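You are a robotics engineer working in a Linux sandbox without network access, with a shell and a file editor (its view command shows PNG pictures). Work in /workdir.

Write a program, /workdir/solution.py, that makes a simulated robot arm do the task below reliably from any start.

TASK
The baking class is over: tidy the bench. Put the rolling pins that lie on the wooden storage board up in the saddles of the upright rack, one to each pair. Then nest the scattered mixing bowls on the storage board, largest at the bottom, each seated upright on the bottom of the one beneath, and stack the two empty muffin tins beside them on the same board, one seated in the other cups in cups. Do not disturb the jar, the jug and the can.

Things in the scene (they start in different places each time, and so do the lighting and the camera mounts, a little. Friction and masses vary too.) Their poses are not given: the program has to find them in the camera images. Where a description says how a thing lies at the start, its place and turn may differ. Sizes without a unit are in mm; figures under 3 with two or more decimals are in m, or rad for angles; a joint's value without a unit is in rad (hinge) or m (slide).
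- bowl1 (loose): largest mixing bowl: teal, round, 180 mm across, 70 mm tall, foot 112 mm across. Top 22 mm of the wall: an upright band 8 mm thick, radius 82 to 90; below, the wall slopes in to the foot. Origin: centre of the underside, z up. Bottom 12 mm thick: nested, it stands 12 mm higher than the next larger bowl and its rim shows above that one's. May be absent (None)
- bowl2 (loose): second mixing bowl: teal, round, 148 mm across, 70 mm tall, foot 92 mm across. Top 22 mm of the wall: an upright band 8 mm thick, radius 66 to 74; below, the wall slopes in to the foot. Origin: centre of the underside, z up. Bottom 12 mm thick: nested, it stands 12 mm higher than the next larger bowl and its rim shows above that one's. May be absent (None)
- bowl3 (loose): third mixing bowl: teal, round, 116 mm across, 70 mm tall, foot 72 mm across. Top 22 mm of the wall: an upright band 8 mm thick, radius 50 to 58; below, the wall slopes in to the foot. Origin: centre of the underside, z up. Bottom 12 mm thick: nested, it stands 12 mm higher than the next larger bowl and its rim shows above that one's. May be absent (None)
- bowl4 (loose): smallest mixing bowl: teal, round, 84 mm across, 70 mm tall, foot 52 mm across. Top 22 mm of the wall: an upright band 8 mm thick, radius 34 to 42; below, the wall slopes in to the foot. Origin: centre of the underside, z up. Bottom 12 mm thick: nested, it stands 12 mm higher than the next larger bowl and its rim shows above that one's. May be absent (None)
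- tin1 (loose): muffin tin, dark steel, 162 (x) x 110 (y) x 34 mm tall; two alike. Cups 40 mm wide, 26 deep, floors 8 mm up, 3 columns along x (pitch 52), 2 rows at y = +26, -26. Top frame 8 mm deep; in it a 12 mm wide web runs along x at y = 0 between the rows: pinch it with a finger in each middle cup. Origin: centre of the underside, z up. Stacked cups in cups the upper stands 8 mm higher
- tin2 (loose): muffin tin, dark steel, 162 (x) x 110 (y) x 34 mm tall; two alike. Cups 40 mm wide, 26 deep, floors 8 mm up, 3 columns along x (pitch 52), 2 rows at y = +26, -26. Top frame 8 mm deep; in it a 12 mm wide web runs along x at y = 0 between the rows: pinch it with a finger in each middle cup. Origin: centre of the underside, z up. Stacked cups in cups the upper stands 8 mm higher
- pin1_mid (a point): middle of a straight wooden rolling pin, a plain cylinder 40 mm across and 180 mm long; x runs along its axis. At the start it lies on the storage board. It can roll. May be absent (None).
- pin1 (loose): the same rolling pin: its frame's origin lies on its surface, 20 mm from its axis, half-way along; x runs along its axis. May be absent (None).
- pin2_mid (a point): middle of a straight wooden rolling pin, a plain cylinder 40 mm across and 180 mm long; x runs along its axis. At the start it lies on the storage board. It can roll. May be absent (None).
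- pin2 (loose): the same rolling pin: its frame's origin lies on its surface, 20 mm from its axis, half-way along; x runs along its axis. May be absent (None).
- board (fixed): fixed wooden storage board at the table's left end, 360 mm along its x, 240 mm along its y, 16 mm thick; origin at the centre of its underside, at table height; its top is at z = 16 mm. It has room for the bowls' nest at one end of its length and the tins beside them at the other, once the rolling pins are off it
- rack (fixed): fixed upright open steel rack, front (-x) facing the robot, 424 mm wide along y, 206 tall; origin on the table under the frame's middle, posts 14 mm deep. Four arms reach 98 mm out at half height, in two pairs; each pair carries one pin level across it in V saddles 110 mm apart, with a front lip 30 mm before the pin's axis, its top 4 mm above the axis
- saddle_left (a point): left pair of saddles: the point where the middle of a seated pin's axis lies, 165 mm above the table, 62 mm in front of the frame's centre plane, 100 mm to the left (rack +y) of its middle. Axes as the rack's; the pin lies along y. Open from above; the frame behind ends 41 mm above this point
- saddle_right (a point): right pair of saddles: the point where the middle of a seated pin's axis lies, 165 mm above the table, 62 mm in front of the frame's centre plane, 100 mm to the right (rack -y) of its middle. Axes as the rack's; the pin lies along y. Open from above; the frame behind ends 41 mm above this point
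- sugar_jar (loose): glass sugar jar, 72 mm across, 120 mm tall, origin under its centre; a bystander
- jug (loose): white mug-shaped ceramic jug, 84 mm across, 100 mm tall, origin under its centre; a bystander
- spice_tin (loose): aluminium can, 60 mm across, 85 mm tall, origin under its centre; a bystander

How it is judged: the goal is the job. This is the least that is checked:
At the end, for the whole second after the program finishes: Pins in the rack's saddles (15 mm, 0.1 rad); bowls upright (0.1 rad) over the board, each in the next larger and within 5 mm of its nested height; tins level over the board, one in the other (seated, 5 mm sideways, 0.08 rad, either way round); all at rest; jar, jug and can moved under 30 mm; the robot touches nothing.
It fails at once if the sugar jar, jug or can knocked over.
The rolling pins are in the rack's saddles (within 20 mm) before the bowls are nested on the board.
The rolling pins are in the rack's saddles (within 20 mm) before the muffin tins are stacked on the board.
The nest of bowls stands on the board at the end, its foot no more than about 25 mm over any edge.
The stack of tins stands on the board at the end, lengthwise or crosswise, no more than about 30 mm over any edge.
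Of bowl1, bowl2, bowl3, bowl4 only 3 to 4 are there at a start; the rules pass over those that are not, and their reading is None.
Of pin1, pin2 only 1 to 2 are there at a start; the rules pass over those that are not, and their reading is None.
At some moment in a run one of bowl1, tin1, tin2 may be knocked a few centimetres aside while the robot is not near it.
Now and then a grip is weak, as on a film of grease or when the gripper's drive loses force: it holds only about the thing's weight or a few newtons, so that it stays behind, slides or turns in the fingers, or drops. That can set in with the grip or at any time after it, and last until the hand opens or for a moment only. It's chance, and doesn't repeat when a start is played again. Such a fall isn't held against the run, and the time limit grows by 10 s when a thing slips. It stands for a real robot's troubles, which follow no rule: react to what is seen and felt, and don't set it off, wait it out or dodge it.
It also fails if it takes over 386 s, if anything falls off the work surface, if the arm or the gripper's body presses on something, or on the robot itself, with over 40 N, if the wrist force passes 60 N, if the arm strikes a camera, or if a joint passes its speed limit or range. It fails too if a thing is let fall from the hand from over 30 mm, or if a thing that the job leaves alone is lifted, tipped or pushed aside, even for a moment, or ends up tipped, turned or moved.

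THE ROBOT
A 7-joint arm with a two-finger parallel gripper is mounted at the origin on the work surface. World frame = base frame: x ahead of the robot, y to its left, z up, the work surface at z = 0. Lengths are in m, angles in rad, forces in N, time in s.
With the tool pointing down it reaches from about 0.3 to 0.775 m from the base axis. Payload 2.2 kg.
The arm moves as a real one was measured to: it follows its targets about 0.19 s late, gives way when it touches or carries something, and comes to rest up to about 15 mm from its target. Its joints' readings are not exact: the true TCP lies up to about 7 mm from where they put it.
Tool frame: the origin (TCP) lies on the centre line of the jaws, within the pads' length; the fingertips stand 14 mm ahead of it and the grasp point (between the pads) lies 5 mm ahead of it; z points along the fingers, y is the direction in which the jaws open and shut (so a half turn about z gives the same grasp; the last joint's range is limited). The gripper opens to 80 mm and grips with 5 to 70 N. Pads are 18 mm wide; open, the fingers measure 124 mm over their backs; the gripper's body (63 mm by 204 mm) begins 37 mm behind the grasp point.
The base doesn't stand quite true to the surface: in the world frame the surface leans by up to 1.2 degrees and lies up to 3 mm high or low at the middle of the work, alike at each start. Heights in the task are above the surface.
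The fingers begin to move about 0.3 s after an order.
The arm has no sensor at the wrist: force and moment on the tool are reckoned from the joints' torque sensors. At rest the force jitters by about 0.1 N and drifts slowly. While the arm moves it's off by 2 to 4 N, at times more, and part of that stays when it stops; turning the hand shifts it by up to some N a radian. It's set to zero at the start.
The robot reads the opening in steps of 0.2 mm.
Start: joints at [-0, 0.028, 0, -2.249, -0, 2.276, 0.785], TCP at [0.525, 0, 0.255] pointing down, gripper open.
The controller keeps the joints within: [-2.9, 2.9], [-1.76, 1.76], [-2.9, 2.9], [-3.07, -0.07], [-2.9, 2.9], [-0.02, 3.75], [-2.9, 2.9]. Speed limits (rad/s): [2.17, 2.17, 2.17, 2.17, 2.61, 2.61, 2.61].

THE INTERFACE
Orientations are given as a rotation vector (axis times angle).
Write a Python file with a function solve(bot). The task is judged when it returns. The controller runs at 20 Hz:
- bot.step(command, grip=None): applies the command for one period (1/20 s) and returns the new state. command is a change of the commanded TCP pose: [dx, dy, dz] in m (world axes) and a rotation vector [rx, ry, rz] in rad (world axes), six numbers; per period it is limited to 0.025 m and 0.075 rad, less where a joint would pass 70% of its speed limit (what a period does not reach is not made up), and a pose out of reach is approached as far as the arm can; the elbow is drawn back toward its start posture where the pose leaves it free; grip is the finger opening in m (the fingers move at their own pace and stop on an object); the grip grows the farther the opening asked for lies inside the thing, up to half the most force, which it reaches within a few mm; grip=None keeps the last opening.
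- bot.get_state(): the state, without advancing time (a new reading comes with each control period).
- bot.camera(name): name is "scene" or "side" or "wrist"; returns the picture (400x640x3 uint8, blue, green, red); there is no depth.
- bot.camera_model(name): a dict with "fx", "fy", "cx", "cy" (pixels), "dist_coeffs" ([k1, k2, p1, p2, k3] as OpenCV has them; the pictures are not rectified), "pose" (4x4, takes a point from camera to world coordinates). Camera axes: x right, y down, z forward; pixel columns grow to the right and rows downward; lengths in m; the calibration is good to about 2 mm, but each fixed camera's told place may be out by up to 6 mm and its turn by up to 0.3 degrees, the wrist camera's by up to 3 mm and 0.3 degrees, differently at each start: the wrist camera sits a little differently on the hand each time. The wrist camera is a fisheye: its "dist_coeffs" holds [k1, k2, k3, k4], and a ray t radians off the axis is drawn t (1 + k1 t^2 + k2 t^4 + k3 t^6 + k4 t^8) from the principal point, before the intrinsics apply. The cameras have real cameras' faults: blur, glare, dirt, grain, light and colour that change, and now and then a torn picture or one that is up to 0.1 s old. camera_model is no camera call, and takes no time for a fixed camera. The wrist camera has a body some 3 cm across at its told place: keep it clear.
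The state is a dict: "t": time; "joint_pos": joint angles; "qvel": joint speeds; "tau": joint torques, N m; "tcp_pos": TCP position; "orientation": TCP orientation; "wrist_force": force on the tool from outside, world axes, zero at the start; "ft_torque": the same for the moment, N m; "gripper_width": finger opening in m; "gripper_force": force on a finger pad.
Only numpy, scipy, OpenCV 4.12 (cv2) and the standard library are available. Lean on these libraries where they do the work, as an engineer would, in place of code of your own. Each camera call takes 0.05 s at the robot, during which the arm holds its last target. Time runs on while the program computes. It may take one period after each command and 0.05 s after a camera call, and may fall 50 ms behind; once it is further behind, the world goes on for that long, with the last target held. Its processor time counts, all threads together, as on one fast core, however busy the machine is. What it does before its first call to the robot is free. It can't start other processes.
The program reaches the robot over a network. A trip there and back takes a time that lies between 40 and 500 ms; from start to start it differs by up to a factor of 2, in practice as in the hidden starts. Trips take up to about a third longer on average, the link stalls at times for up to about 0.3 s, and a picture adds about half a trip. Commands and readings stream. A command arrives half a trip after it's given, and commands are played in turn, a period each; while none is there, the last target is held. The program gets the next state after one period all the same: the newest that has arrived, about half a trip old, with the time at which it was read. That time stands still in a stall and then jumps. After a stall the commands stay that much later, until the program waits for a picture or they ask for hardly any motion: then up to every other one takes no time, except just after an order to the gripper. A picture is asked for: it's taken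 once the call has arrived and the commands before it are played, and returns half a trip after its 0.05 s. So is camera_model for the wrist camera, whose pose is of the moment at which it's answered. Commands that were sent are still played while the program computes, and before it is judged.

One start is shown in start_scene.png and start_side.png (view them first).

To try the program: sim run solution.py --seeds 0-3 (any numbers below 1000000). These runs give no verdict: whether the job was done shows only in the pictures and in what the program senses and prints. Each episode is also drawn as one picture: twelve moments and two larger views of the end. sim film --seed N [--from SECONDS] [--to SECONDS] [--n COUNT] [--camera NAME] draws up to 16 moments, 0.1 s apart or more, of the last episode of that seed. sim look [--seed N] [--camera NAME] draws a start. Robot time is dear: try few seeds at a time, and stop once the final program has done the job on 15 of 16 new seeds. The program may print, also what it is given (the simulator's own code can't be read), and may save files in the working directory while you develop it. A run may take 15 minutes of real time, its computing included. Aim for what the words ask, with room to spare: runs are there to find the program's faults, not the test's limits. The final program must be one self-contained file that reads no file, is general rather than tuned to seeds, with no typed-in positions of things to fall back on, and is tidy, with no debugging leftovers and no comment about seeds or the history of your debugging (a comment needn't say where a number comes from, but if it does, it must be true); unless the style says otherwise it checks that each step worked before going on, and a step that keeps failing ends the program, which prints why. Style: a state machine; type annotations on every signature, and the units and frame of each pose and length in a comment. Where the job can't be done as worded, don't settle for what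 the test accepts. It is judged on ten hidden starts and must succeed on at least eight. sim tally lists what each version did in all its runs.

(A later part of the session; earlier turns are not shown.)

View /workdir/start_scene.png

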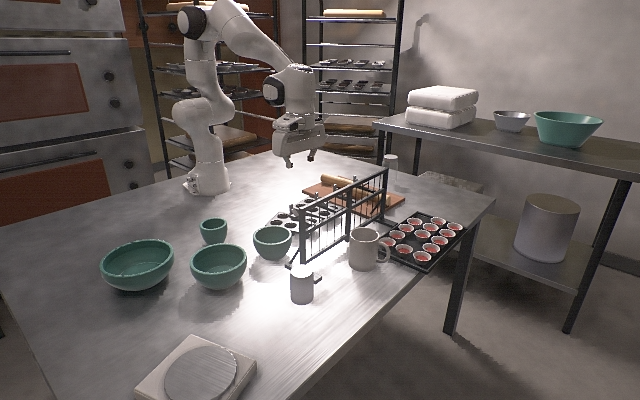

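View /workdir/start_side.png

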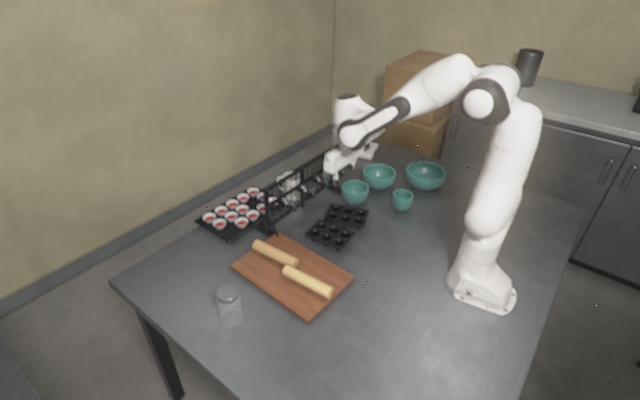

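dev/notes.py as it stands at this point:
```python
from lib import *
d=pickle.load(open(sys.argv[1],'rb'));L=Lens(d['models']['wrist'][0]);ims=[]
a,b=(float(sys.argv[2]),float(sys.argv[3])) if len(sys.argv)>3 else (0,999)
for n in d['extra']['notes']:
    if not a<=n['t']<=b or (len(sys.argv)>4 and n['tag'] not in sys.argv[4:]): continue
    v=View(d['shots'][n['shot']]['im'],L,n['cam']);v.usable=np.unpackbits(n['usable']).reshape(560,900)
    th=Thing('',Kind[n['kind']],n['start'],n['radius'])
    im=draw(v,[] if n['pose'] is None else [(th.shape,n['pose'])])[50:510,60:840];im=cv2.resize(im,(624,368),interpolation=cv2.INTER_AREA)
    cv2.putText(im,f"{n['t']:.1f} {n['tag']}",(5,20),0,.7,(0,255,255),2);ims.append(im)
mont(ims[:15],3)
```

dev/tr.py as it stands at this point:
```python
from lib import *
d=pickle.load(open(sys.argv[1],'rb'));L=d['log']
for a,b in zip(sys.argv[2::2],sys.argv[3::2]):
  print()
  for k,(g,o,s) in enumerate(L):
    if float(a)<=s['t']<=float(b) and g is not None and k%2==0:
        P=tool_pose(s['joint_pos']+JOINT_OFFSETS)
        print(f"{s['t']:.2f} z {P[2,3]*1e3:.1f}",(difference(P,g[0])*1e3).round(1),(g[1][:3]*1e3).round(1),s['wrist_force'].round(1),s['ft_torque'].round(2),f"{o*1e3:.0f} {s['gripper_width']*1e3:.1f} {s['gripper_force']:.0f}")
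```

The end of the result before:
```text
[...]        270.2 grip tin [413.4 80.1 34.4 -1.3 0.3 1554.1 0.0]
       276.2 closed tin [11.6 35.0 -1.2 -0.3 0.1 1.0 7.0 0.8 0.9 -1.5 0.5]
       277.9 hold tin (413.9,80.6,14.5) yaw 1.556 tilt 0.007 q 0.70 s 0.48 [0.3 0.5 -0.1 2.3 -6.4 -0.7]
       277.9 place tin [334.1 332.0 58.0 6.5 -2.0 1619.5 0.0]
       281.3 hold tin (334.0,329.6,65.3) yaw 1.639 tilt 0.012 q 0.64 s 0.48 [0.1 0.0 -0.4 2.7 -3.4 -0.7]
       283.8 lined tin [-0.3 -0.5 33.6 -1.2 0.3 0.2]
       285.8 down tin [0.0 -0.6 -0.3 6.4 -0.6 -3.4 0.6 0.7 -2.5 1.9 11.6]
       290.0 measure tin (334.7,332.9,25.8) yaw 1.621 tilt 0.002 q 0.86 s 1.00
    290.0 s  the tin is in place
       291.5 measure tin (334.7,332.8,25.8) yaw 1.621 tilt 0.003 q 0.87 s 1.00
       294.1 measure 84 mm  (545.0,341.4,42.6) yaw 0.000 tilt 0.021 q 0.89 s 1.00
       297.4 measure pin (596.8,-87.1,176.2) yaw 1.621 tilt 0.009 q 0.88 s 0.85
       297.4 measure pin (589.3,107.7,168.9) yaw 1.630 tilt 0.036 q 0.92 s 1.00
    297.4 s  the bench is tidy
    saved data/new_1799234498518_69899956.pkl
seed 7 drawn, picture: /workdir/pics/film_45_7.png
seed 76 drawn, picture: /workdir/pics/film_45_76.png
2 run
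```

View /workdir/pics/film_45_76.png

```bash
cd /workdir; export OMP_NUM_THREADS=1; sim tally | tail -8; python3 dev/notes.py data/r_76.pkl 20 146 measure hold; python3 dev/tr.py data/r_76.pkl 27.5 32.5 139.5 143 | cut -c1-150;  python3 dev/tr.py data/r_7.pkl 167.3 169.5 208.4 210.2| cut -c1-150
```

View /workdir/m.png

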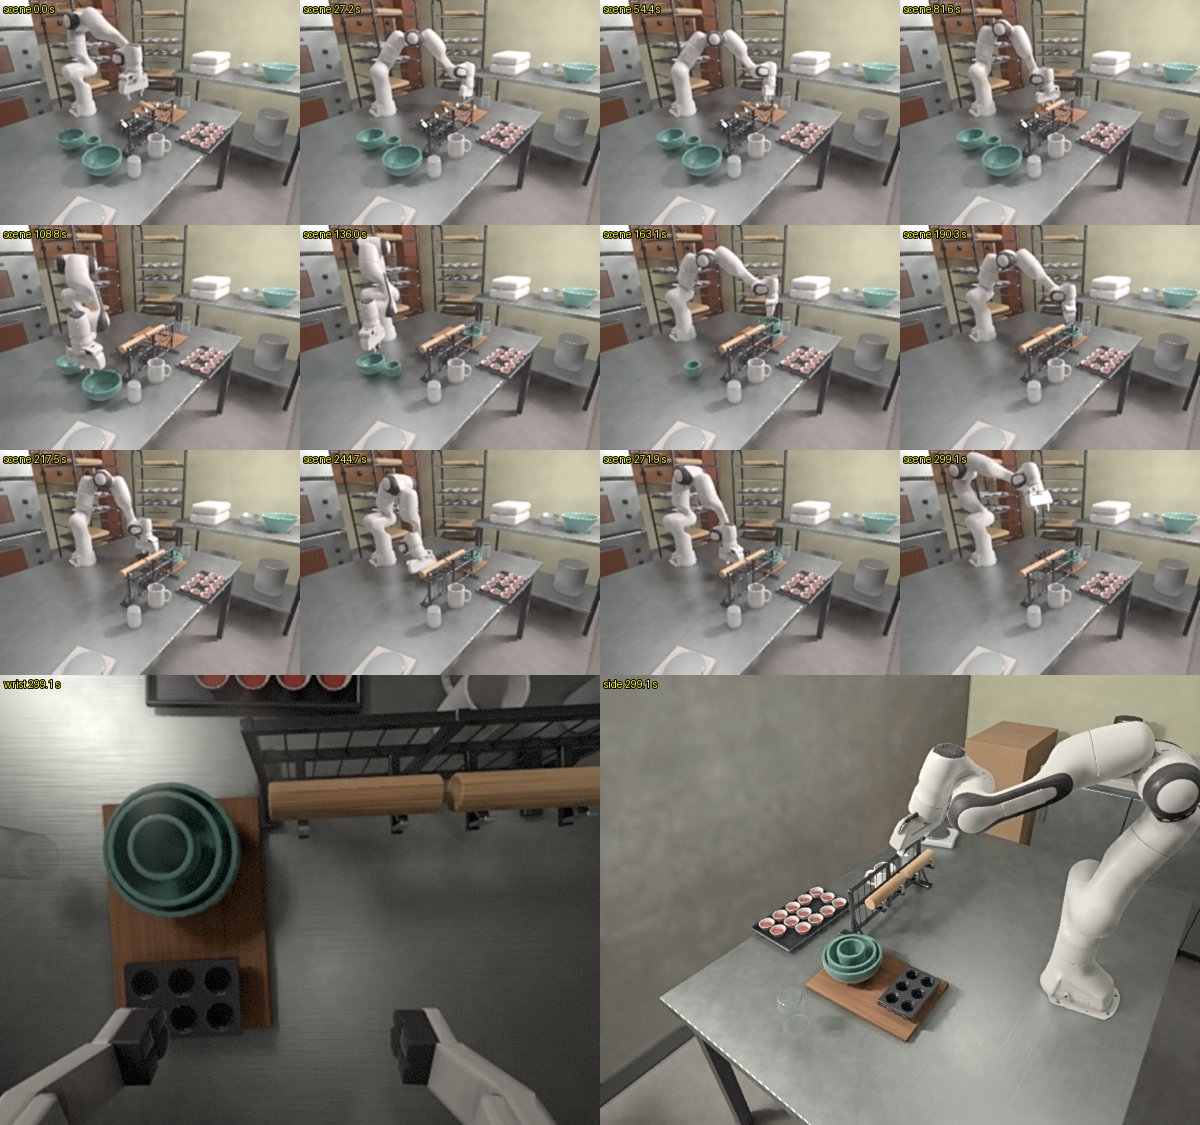

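```text
version 7, dev/_servo.py: 1 runs, on seeds 4; peak wrist force 2 N, highest fall 0 mm, largest shift of a thing to be left alone 0 mm
version 8, dev/_servo.py: 1 runs, on seeds 4; peak wrist force 2 N, highest fall 0 mm, largest shift of a thing to be left alone 0 mm
version 9, dev/_full.py: 2 runs, on seeds 6-7; peak wrist force 9 N, highest fall 1 mm, largest shift of a thing to be left alone 0 mm
version 10, dev/_sv1.py: 14 runs, on seeds 13,16,24,28,35,38,45,50,55,57,60,62,66,76; peak wrist force 2 N, highest fall 0 mm, largest shift of a thing to be left alone 0 mm
version 11, dev/_sv1.py: 10 runs, on seeds 16,28,35,38,50,57,60,62,66,76; peak wrist force 2 N, highest fall 0 mm, largest shift of a thing to be left alone 0 mm
version 12, dev/_full.py: 2 runs, on seeds 7,38; peak wrist force 11 N, highest fall 0 mm, largest shift of a thing to be left alone 0 mm
version 13, dev/_full.py: 2 runs, on seeds 7,76; peak wrist force 19 N, highest fall 20 mm, largest shift of a thing to be left alone 0 mm
The program as it stands hasn't run.

27.51 z 72.3 [ -2.    1.4  13.5  -2.7 -12.1  -4.9] [-1.1  1.6  4.2] [1.9 1.  1.1] [ 0.25 -0.07  0.32] 66 66.0 0
27.60 z 69.7 [ -2.    1.4  13.8  -2.9 -12.5  -4.7] [-1.1  1.6  4.2] [1.5 0.4 0.8] [ 0.21 -0.02  0.27] 66 66.0 0
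27.70 z 66.9 [ -1.9   1.4  13.9  -3.2 -13.   -4.5] [-1.1  1.6  4.2] [1.3 0.4 1.4] [0.11 0.01 0.24] 66 66.0 0
27.81 z 63.9 [ -1.9   1.3  13.7  -3.2 -13.3  -4.6] [-1.1  1.6  4.2] [1.8 0.2 0.6] [ 0.24 -0.08  0.32] 66 66.0 0
27.91 z 61.1 [ -1.9   1.4  13.8  -3.2 -13.4  -5. ] [-1.1  1.6  4.2] [ 2.4 -0.2  0.6] [ 0.24 -0.15  0.46] 66 66.0 0
28.01 z 58.2 [ -2.    1.4  13.8  -3.1 -13.4  -5.3] [-1.1  1.6  4.2] [ 1.8 -0.6  1.6] [-0.01 -0.06  0.38] 66 66.0 0
28.11 z 55.4 [ -2.    1.4  13.8  -3.  -13.5  -5.7] [-1.1  1.6  4.2] [0.9 0.6 1.5] [0.13 0.07 0.16] 66 66.0 0
28.21 z 52.5 [ -2.    0.9  12.1  -2.9 -13.5  -6.1] [-1.1  1.6  4.2] [2.4 1.1 1. ] [ 0.29 -0.13  0.41] 66 66.0 0
28.30 z 49.9 [ -1.8   0.1   9.5  -2.8 -13.6  -6.4] [-1.1  1.6  4.2] [2.4 0.4 0.1] [ 0.38 -0.16  0.44] 66 66.0 0
28.41 z 46.8 [ -1.6  -0.8   6.4  -2.7 -13.6  -6.8] [-1.1  1.6  4.2] [2.5 0.8 0.1] [ 0.44 -0.19  0.45] 66 66.0 0
28.50 z 44.6 [ -1.5  -1.5   4.2  -3.  -13.5  -7.2] [-1.1  1.6  4.2] [2.7 0.5 0.3] [ 0.33 -0.19  0.5 ] 66 66.0 0
28.61 z 43.8 [ -1.4  -1.6   3.4  -2.5 -13.4  -6.8] [-1.1  1.6  4.2] [ 1.6 -0.3  3.1] [0.08 0.02 0.4 ] 66 66.0 1
28.71 z 43.8 [ -1.4  -1.6   3.4  -2.7 -13.3  -6.5] [-1.1  1.6  4.2] [1.6 0.1 2.2] [ 0.18 -0.02  0.37] 66 66.0 1
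28.81 z 43.9 [ -1.4  -1.6   3.5  -2.9 -13.4  -6.5] [-1.1  1.6  4.2] [ 1.6 -0.1  1.8] [ 0.18 -0.01  0.34] 66 66.0 1
28.89 z 43.9 [ -1.4  -1.6   3.5  -2.9 -13.4  -6.6] [-1.1  1.6  4.2] [ 1.6 -0.1  1.1] [ 0.21 -0.04  0.35] 66 66.0 0
28.98 z 44.0 [ -1.4  -1.6   3.6  -3.  -13.4  -6.7] [-1.1  1.6  4.2] [ 1.4 -0.2  0.8] [ 0.25 -0.03  0.3 ] 66 66.0 0
29.11 z 44.0 [ -1.4  -1.6   3.6  -3.  -13.4  -6.9] [-1.1  1.6  4.2] [1.7 0.1 0.6] [ 0.25 -0.07  0.34] 66 66.0 0
29.21 z 44.1 [ -1.4  -1.6   3.7  -3.  -13.4  -7.1] [-0.3  2.6  2. ] [2.1 0.2 0.8] [ 0.23 -0.11  0.38] 66 66.0 0
29.31 z 44.1 [ -1.4  -1.5   3.7  -3.1 -13.5  -7.2] [0.1 3.  1. ] [1.9 0.  0.4] [ 0.28 -0.09  0.36] 66 66.0 0
29.40 z 44.1 [ -1.4  -1.5   3.7  -3.  -13.6  -7.3] [0.1 3.  1. ] [1.8 0.1 0.6] [ 0.24 -0.09  0.36] 66 66.0 0
29.51 z 43.9 [ -1.7  -1.3   3.5  -1.4 -10.1  -5.8] [0.1 3.  1. ] [ 1.9 -0.4  0.9] [ 0.17 -0.11  0.33] 66 66.0 0
29.60 z 43.5 [-1.4 -0.9  3.1  1.3 -3.9 -2.3] [0.1 3.  1. ] [-0.1 -2.2  3.7] [-0.33  0.24  0.14] 66 66.0 1
29.71 z 43.5 [-1.2 -0.8  3.1  2.1  1.3  0.8] [0.1 3.  1. ] [-0.  -2.   3.3] [-0.32  0.23  0.14] 66 66.0 1
29.79 z 43.5 [-1.1 -0.8  3.1  2.3  2.8  2. ] [0.1 3.  1. ] [ 0.1 -2.1  3.2] [-0.35  0.2   0.17] 66 66.0 1
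29.91 z 43.5 [-1.  -0.9  3.   2.5  3.6  2.6] [ 0.8  3.5 -0.9] [ 0.4 -2.1  3.3] [-0.34  0.17  0.22] 66 66.0 1
30.00 z 43.4 [-1.  -0.9  3.   2.8  4.   2.6] [ 1.1  3.8 -1.8] [ 0.6 -2.3  3.3] [-0.36  0.15  0.25] 66 66.0 1
30.11 z 43.4 [-1.  -0.9  3.   3.   4.4  2.6] [ 1.1  3.8 -1.8] [ 0.9 -2.3  3.2] [-0.33  0.11  0.33] 66 66.0 1
30.20 z 43.4 [-1.  -0.9  2.9  3.1  4.6  2.5] [ 1.1  3.8 -1.8] [ 0.4 -2.4  4.5] [-0.45  0.23  0.34] 66 66.0 2
30.31 z 43.3 [-1.  -0.9  2.9  3.   4.6  2.5] [ 1.1  3.8 -1.8] [-0.3 -2.9  5.7] [-0.57  0.38  0.34] 66 66.0 2
30.41 z 43.3 [-1.  -0.9  2.9  3.   4.5  2.5] [ 1.1  3.8 -1.8] [-0.2 -2.8  5.6] [-0.57  0.38  0.36] 66 66.0 2
30.50 z 43.3 [-1.  -0.9  2.9  2.8  4.4  2.6] [ 1.7  4.3 -3.5] [-0.4 -2.7  5.5] [-0.53  0.39  0.32] 66 66.0 2
30.61 z 43.3 [-1.  -0.9  2.9  2.5  4.1  2.8] [ 2.   4.6 -4.4] [-0.4 -2.9  5.7] [-0.56  0.41  0.31] 66 66.0 2
30.71 z 43.3 [-1.  -0.9  2.9  2.4  3.9  2.8] [ 2.   4.6 -4.4] [-0.5 -2.7  5.7] [-0.55  0.39  0.31] 66 66.0 2
30.81 z 43.3 [-1.  -0.9  2.9  1.9  3.5  3.1] [ 2.   4.6 -4.4] [-0.8 -2.8  6.6] [-0.59  0.5   0.29] 66 66.0 3
30.89 z 43.3 [-0.9 -0.8  2.9  0.8  2.5  3.8] [ 2.   4.6 -4.4] [-0.9 -3.1  7.3] [-0.62  0.53  0.32] 66 66.0 3
31.00 z 43.4 [-0.9 -0.8  3.  -0.7  1.   4.9] [ 2.   4.6 -4.4] [-0.8 -2.9  7.1] [-0.59  0.49  0.33] 66 66.0 3
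31.11 z 43.4 [-0.9 -0.7  3.  -1.5  0.2  5.5] [ 2.3  4.8 -5.3] [-0.8 -2.9  6.9] [-0.55  0.49  0.32] 66 66.0 3
31.20 z 43.4 [-0.9 -0.7  3.  -1.8 -0.1  5.6] [ 2.8  5.3 -7.1] [-1.1 -3.   7. ] [-0.57  0.53  0.3 ] 66 66.0 3
31.30 z 43.5 [-0.9 -0.7  3.  -2.  -0.3  5.8] [ 2.8  5.3 -7.1] [-0.9 -3.3  7. ] [-0.61  0.52  0.34] 66 66.0 3
31.41 z 43.4 [-0.9 -0.7  3.  -2.1 -0.3  5.8] [ 2.8  5.3 -7.1] [-1.6 -3.4  7.9] [-0.67  0.64  0.28] 66 66.0 4
31.49 z 43.3 [-1.  -0.7  2.9 -1.5  0.2  4.5] [ 2.8  5.3 -7.1] [-2.  -3.5  9. ] [-0.79  0.74  0.24] 66 66.0 4
31.60 z 43.3 [-1.  -0.8  2.9 -0.7  0.8  2.6] [ 2.8  5.3 -7.1] [-2.1 -4.5  8.9] [-0.85  0.75  0.33] 66 65.9 4
31.71 z 43.3 [-1.  -0.8  2.9 -0.3  1.1  1.9] [ 2.8  5.3 -7.1] [-2.1 -4.8  8.9] [-0.91  0.78  0.34] 66 65.9 4
31.81 z 43.3 [-1.  -0.8  2.9 -0.2  1.2  1.5] [ 2.8  5.3 -7.1] [-2.2 -4.6  8.9] [-0.9   0.79  0.31] 0 65.9 4
31.90 z 43.3 [-1.  -0.8  2.9 -0.1  1.3  1.2] [ 2.8  5.3 -7.1] [-2.3 -4.6  8.6] [-0.85  0.79  0.31] 0 65.9 4
32.00 z 43.3 [-1.  -0.8  2.9  0.   1.4  1. ] [ 2.8  5.3 -7.1] [-2.5 -4.7  8.7] [-0.86  0.83  0.29] 0 65.9 4
32.09 z 43.3 [-1.  -0.8  2.9  0.1  1.4  0.8] [ 2.8  5.3 -7.1] [-2.3 -4.8  8.8] [-0.86  0.81  0.33] 0 65.9 4
32.19 z 43.3 [-1.  -0.8  2.8  0.2  1.5  0.5] [ 2.8  5.3 -7.1] [-2.3 -4.6  8.9] [-0.85  0.82  0.32] 0 65.9 4
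32.31 z 42.3 [-1.4  1.6  1.9  2.9  2.   0.2] [ 2.8  5.3 -7.1] [-2.9  1.5  5.8] [0.5  0.87 0.1 ] 0 59.1 2
32.41 z 40.9 [-2.2  5.5  0.5  5.2  1.6  3. ] [ 2.8  5.3 -7.1] [-0.2  2.   3.4] [0.5  0.2  0.18] 0 49.6 1
32.50 z 39.6 [-1.6  6.9 -0.8  5.2  0.8  4.4] [ 2.8  5.3 -7.1] [0.9 0.3 2.8] [0.36 0.01 0.35] 55 40.3 1

139.50 z 73.6 [-0.2 -0.4  0.5 -0.2 -0.8  4. ] [ 0.9 -2.5  0.9] [-1.4 -2.   1.8] [-0.41  0.18 -0.07] 0 8.1 33
139.61 z 73.9 [ 0.5 -0.8  0.8 -1.6 -2.8  4.2] [ 0.9 -2.5  0.9] [-1.  -0.7  1.7] [-0.09  0.12  0.12] 0 7.7 34
139.71 z 74.0 [ 0.7 -0.8  0.8 -1.7 -3.1  4.5] [ 0.9 -2.5  0.9] [-0.3 -0.6  1.4] [-0.07  0.02  0.11] 0 7.9 17
139.81 z 74.0 [ 0.8 -0.7 -0.4 -1.7 -3.4  4.7] [ 0.9 -2.5  0.9] [-0.1 -1.1  1.3] [-0.16 -0.02  0.04] 0 8.1 15
139.91 z 74.0 [ 0.8 -0.7 -5.2 -1.6 -3.5  4.5] [ 0.9 -2.5  0.9] [-0.2 -1.   1.2] [-0.17  0.01  0.04] 0 8.1 15
140.01 z 74.0 [  0.8  -0.7 -11.2  -1.4  -3.6   4.4] [ 0.9 -2.5  0.9] [-0.3 -1.1  1.2] [-0.16  0.03  0.07] 0 8.1 15
140.10 z 74.1 [  0.8  -0.8 -15.8  -1.5  -3.8   4.4] [ 0.9 -2.5  0.9] [-0.5 -0.4  1.1] [-0.04  0.07  0.07] 0 8.1 15
140.21 z 75.4 [  1.5  -1.3 -15.7  -3.5  -6.3   4.4] [ 0.9 -2.5  0.9] [-0.6 -0.5  0. ] [-0.13  0.07  0.1 ] 0 7.9 15
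140.30 z 78.4 [  2.2  -1.7 -12.7  -4.3  -8.3   4.5] [ 0.9 -2.5  0.9] [-0.8 -2.2 -0.2] [-0.31  0.16  0.13] 0 7.9 15
140.40 z 82.6 [ 2.6 -1.5 -8.6 -1.9 -7.6  4.7] [ 0.9 -2.5  0.9] [ 0.1 -0.8 -1.5] [-0.15  0.07  0.  ] 0 7.9 15
140.50 z 86.5 [ 3.  -1.5 -4.7 -1.2 -8.5  4.9] [ 0.9 -2.5  0.9] [-1.4 -1.5  0.7] [0.01 0.27 0.23] 0 7.9 15
140.60 z 88.8 [  3.1  -1.4  -2.3  -2.  -10.2   4.8] [ 0.9 -2.5  0.9] [-0.7 -2.2 -1.1] [-0.41  0.17  0.11] 0 7.7 15
140.71 z 89.7 [  2.8  -1.3  -1.5  -2.6 -11.1   4.4] [ 0.9 -2.5  0.9] [-0.5 -1.7 -1.1] [-0.36  0.14  0.07] 0 7.7 15
140.80 z 89.6 [  2.4  -1.2  -1.5  -2.3 -10.8   4. ] [ 0.9 -2.5  0.9] [-1.  -1.4 -1.5] [-0.33  0.2   0.15] 0 7.7 15
141.38 z 89.5 [  2.   -1.2  -1.8  -1.9 -10.5   3.3] [ 0.9 -2.5  0.9] [-0.9 -1.4 -1.2] [-0.31  0.2   0.15] 0 7.7 15
141.49 z 89.5 [  2.   -1.5  -4.1  -1.9 -10.5   3.3] [ 0.9 -2.5  0.9] [-0.9 -1.5 -1.2] [-0.31  0.19  0.16] 0 7.7 15
141.58 z 89.5 [  1.9  -4.2 -11.   -1.9 -10.5   3.3] [ 0.9 -2.5  0.9] [-0.9 -1.3 -1.2] [-0.32  0.2   0.15] 0 7.7 15
141.68 z 89.5 [  1.4 -12.2 -21.2  -1.9 -10.5   3.3] [ 0.9 -2.5  0.9] [-0.9 -1.4 -1.2] [-0.29  0.18  0.14] 0 7.7 15
141.78 z 90.0 [  0.6 -26.3 -29.2  -1.4 -10.1   3.7] [ 0.9 -2.5  0.9] [-0.9 -1.2 -1.8] [-0.32  0.2   0.13] 0 7.7 15
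141.89 z 92.8 [ -0.2 -43.6 -30.1   1.1  -8.    3.8] [ 0.9 -2.5  0.9] [-0.1 -2.7 -0.8] [-0.37  0.06  0.01] 0 7.6 15
141.99 z 99.1 [ -0.3 -59.6 -24.7   4.5  -6.    3.1] [ 0.9 -2.5  0.9] [ 0.  -2.1  0.2] [-0.19  0.04 -0.02] 0 3.7 0
142.07 z 106.5 [  1.3 -53.  -17.3   6.1  -6.3   2.1] [ 0.9 -2.5  0.9] [ 0.1 -1.5  0.1] [-0.18  0.01 -0.01] 0 0.7 0
142.19 z 116.1 [  4.  -37.6  -7.6   0.3 -13.6   1.4] [ 0.9 -2.5  0.9] [-0.1 -1.5  1.1] [-0.13  0.05  0.03] 0 0.5 0
142.29 z 120.3 [  5.  -18.6  -3.5  -4.3 -15.6   4. ] [ 0.9 -2.5  0.9] [-1.2 -0.5  1.3] [-0.02  0.24  0.22] 0 0.5 0
142.38 z 122.0 [  4.2  -5.7  -1.7  -6.7 -15.    7.9] [ 0.9 -2.5  0.9] [-0.4  0.8  1.3] [0.21 0.13 0.12] 0 0.5 0
142.49 z 123.2 [  2.   -0.6  -0.6  -8.4 -15.2   8.4] [ 0.9 -2.5  0.9] [ 0.6 -0.4  0.5] [-0.04 -0.04 -0.1 ] 0 0.5 0
142.59 z 123.5 [  1.1  -0.1  -0.3  -8.9 -15.5   8.4] [ 0.9 -2.5  0.9] [ 0.6 -0.7  0.3] [-0.1  -0.04 -0.1 ] 23 0.5 0
142.69 z 123.5 [  1.1  -0.1  -0.3  -8.9 -15.4   8.4] [ 0.9 -2.5  0.9] [ 0.5 -0.8 -0.1] [-0.15 -0.04 -0.1 ] 23 0.5 0
142.79 z 123.5 [  1.1  -0.1  -0.3  -8.9 -15.4   8.4] [ 0.9 -2.5  0.9] [ 0.1 -0.7 -0.2] [-0.17  0.03 -0.03] 23 0.5 0
142.89 z 123.5 [  1.1  -0.1  -0.3  -8.9 -15.4   8.4] [ 0.9 -2.5  0.9] [ 0.1 -0.6 -0.1] [-0.14  0.03 -0.01] 23 0.5 0
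142.98 z 123.5 [  1.1  -0.1  -0.3  -8.9 -15.4   8.4] [ 0.9 -2.5  0.9] [ 0.1 -0.6 -0. ] [-0.12  0.03 -0.02] 23 1.2 0

167.35 z 88.6 [  7.5 -18.2 -26.8 -11.6  -5.2  -0.5] [ 1.5 -2.5  1.3] [-1.6  0.8  0.4] [0.18 0.23 0.1 ] 0 7.7 35
167.44 z 89.2 [ 11.6 -34.1 -32.9 -11.3  -4.6  -0.5] [ 1.5 -2.5  1.3] [-1.5  1.3 -0.1] [0.22 0.22 0.11] 0 7.7 35
167.55 z 93.1 [ 16.7 -51.2 -32.   -9.9  -3.6  -0.9] [ 1.5 -2.5  1.3] [-1.2  0.7 -1.5] [0.08 0.2  0.1 ] 0 7.7 35
167.65 z 100.6 [ 21.4 -65.6 -25.8  -7.9  -4.8  -1.8] [ 1.5 -2.5  1.3] [-1.2 -0.2 -2.7] [-0.12  0.22  0.1 ] 0 7.7 35
167.75 z 109.5 [ 24.7 -75.1 -17.3  -8.1 -10.3  -2.9] [ 1.5 -2.5  1.3] [-0.7 -0.5 -1.1] [-0.1   0.15  0.08] 0 7.7 35
167.84 z 116.1 [ 25.6 -80.  -10.6  -6.9  -9.6  -3.1] [ 1.5 -2.5  1.3] [-1.6  0.4 -0.1] [0.04 0.25 0.12] 0 7.7 35
167.94 z 120.5 [ 24.6 -79.2  -5.9  -4.2  -3.2  -2.3] [ 1.5 -2.5  1.3] [-1.6  0.1 -1.2] [-0.07  0.23  0.11] 0 7.9 5
168.05 z 123.0 [ 22.8 -75.4  -3.3  -2.9   2.5  -1.2] [ 1.5 -2.5  1.3] [-1.7  1.3  0.2] [0.1  0.22 0.12] 0 2.7 0
168.08 z 123.4 [ 21.1 -68.3  -2.8  -3.    3.3  -0.9] [ 1.5 -2.5  1.3] [-1.6  0.9  0.3] [0.07 0.22 0.11] 0 1.3 0
168.24 z 123.7 [ 13.1 -35.9  -2.5  -3.8   5.5  -0.4] [ 1.5 -2.5  1.3] [-1.5  0.8  0.7] [0.09 0.19 0.1 ] 0 0.5 0
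168.34 z 123.2 [  8.2 -16.5  -3.   -4.    6.4  -0.5] [ 1.5 -2.5  1.3] [-2.1  2.3 -0.8] [0.18 0.26 0.13] 0 0.5 0
168.43 z 123.3 [ 4.7 -3.4 -3.  -4.3  6.8  1.3] [ 1.5 -2.5  1.3] [-2.   1.5  0.8] [0.18 0.24 0.12] 0 0.5 0
168.55 z 124.2 [ 2.1  1.8 -2.  -4.9  6.   1.9] [ 1.5 -2.5  1.3] [-1.7  3.  -0.4] [0.27 0.21 0.11] 0 0.5 0
168.65 z 124.9 [ 1.5  1.6 -1.4 -5.3  4.8  1.3] [ 1.5 -2.5  1.3] [-1.8  1.7 -0.1] [0.16 0.24 0.12] 23 0.5 0
168.74 z 125.0 [ 1.7  1.5 -1.3 -5.5  4.   1.2] [ 1.5 -2.5  1.3] [-1.5  1.7  0.3] [0.19 0.19 0.11] 23 0.5 0
168.84 z 125.1 [ 1.8  1.5 -1.2 -5.6  3.4  1.2] [ 1.5 -2.5  1.3] [-1.2  1.9  0.3] [0.19 0.16 0.08] 23 0.5 0
168.95 z 125.1 [ 1.8  1.5 -1.2 -5.7  3.2  1.2] [ 1.5 -2.5  1.3] [-1.3  1.9  0.4] [0.23 0.18 0.1 ] 23 0.5 0
169.03 z 125.1 [ 1.8  1.5 -1.2 -5.7  3.1  1.2] [ 1.5 -2.5  1.3] [-1.3  1.7  0.4] [0.2  0.17 0.09] 23 0.5 0
169.14 z 125.1 [ 1.8  1.4 -1.2 -5.7  3.1  1.1] [ 1.5 -2.5  1.3] [-1.6  2.   0.3] [0.23 0.21 0.12] 23 2.7 0
169.24 z 125.1 [ 1.8  1.3 -1.2 -5.8  3.1  0.8] [ 1.5 -2.5  1.3] [-1.5  2.2  0.2] [0.24 0.19 0.11] 23 11.3 0
169.35 z 125.1 [ 1.8  1.1 -1.2 -5.9  3.1  0.4] [ 1.5 -2.5  1.3] [-1.3  1.5  0.8] [0.18 0.18 0.1 ] 23 20.8 0
169.45 z 125.1 [ 1.7  0.8 -1.2 -6.   3.1  0. ] [ 1.5 -2.5  1.3] [-1.5  1.   0.3] [0.11 0.18 0.1 ] 23 22.7 0

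208.40 z 34.7 [-0.1 -0.7  0.2  2.8 -2.   8.4] [ 1.5 -1.9  0.7] [-4.6  0.2  0.7] [-0.04  0.59  0.08] 0 11.6 35
208.49 z 34.7 [-0.1 -0.7  0.2  2.8 -2.   9.1] [ 1.5 -1.9  0.7] [-4.7  0.3  0.9] [-0.02  0.62  0.08] 0 11.6 35
208.60 z 34.7 [-0.1 -0.7 -0.1  2.9 -2.   9.8] [ 1.5 -1.9  0.7] [-4.4  0.5  0.7] [0.02 0.58 0.05] 0 11.8 17
208.70 z 34.7 [-0.1 -0.7 -3.1  2.9 -2.  10.4] [ 1.5 -1.9  0.7] [-4.   0.4  0.3] [-0.02  0.52  0.04] 0 11.8 16
208.79 z 34.7 [-0.1 -0.7 -8.8  3.  -2.1 11. ] [ 1.5 -1.9  0.7] [-4.2  0.1  0.3] [-0.05  0.53  0.06] 0 11.8 16
208.90 z 34.7 [ -0.1  -0.7 -14.6   3.   -2.1  11.6] [ 1.5 -1.9  0.7] [-4.3 -0.2  0.5] [-0.09  0.56  0.09] 0 11.8 16
209.00 z 34.8 [ -0.1  -0.8 -17.5   2.9  -2.1  12. ] [ 1.5 -1.9  0.7] [-4.8 -0.4 -1.4] [-0.14  0.6   0.11] 0 11.8 16
209.10 z 35.8 [  0.6  -0.8 -16.8   1.6  -3.6  12.4] [ 1.5 -1.9  0.7] [-4.6 -0.6 -1.3] [-0.16  0.6   0.12] 0 11.8 16
209.18 z 38.2 [  1.5  -0.7 -14.4   1.3  -4.3  12. ] [ 1.5 -1.9  0.7] [-4.2 -1.1 -2. ] [-0.21  0.52  0.14] 0 11.8 16
209.30 z 43.4 [ 2.6 -0.7 -9.2  1.4 -5.6 11.8] [ 1.5 -1.9  0.7] [-3.6 -0.5 -2. ] [-0.16  0.42  0.1 ] 0 11.8 16
209.40 z 47.3 [ 3.1 -0.6 -5.3  0.9 -7.9 11.7] [ 1.5 -1.9  0.7] [-5.  -0.3 -1.3] [-0.11  0.61  0.1 ] 0 10.8 16
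209.49 z 50.0 [  3.4  -0.7  -2.6  -0.4 -11.1  11.6] [ 1.5 -1.9  0.7] [-3.7  0.4 -0.2] [-0.03  0.44  0.04] 0 1.7 0
209.60 z 51.5 [  3.4  -0.7  -1.   -1.2 -12.9  11.7] [ 1.5 -1.9  0.7] [-3.7 -0.9 -0.9] [-0.21  0.38  0.14] 0 0.5 0
209.70 z 51.7 [  3.1  -0.5  -0.8  -1.4 -12.8  11.7] [ 1.5 -1.9  0.7] [-3.3 -1.4 -0.5] [-0.25  0.38  0.13] 0 0.5 0
209.80 z 51.6 [  2.8  -0.3  -1.   -1.3 -12.2  11.7] [ 1.5 -1.9  0.7] [-3.4 -1.7 -0.7] [-0.28  0.38  0.19] 0 0.5 0
209.89 z 51.5 [  2.6  -0.3  -1.   -1.3 -11.9  11.7] [ 1.5 -1.9  0.7] [-3.5 -1.7 -0.7] [-0.29  0.4   0.18] 0 0.5 0
209.99 z 51.5 [  2.6  -0.2  -1.1  -1.3 -11.8  11.7] [ 1.5 -1.9  0.7] [-3.3 -1.7 -0.7] [-0.29  0.37  0.17] 35 0.5 0
210.09 z 51.5 [  2.6  -0.2  -1.1  -1.4 -11.8  11.7] [ 1.5 -1.9  0.7] [-3.5 -1.7 -0.6] [-0.28  0.4   0.17] 35 0.5 0
210.19 z 51.5 [  2.6  -0.2  -1.1  -1.4 -11.7  11.7] [ 1.5 -1.9  0.7] [-3.4 -1.6 -0.6] [-0.27  0.38  0.17] 35 0.5 0
```

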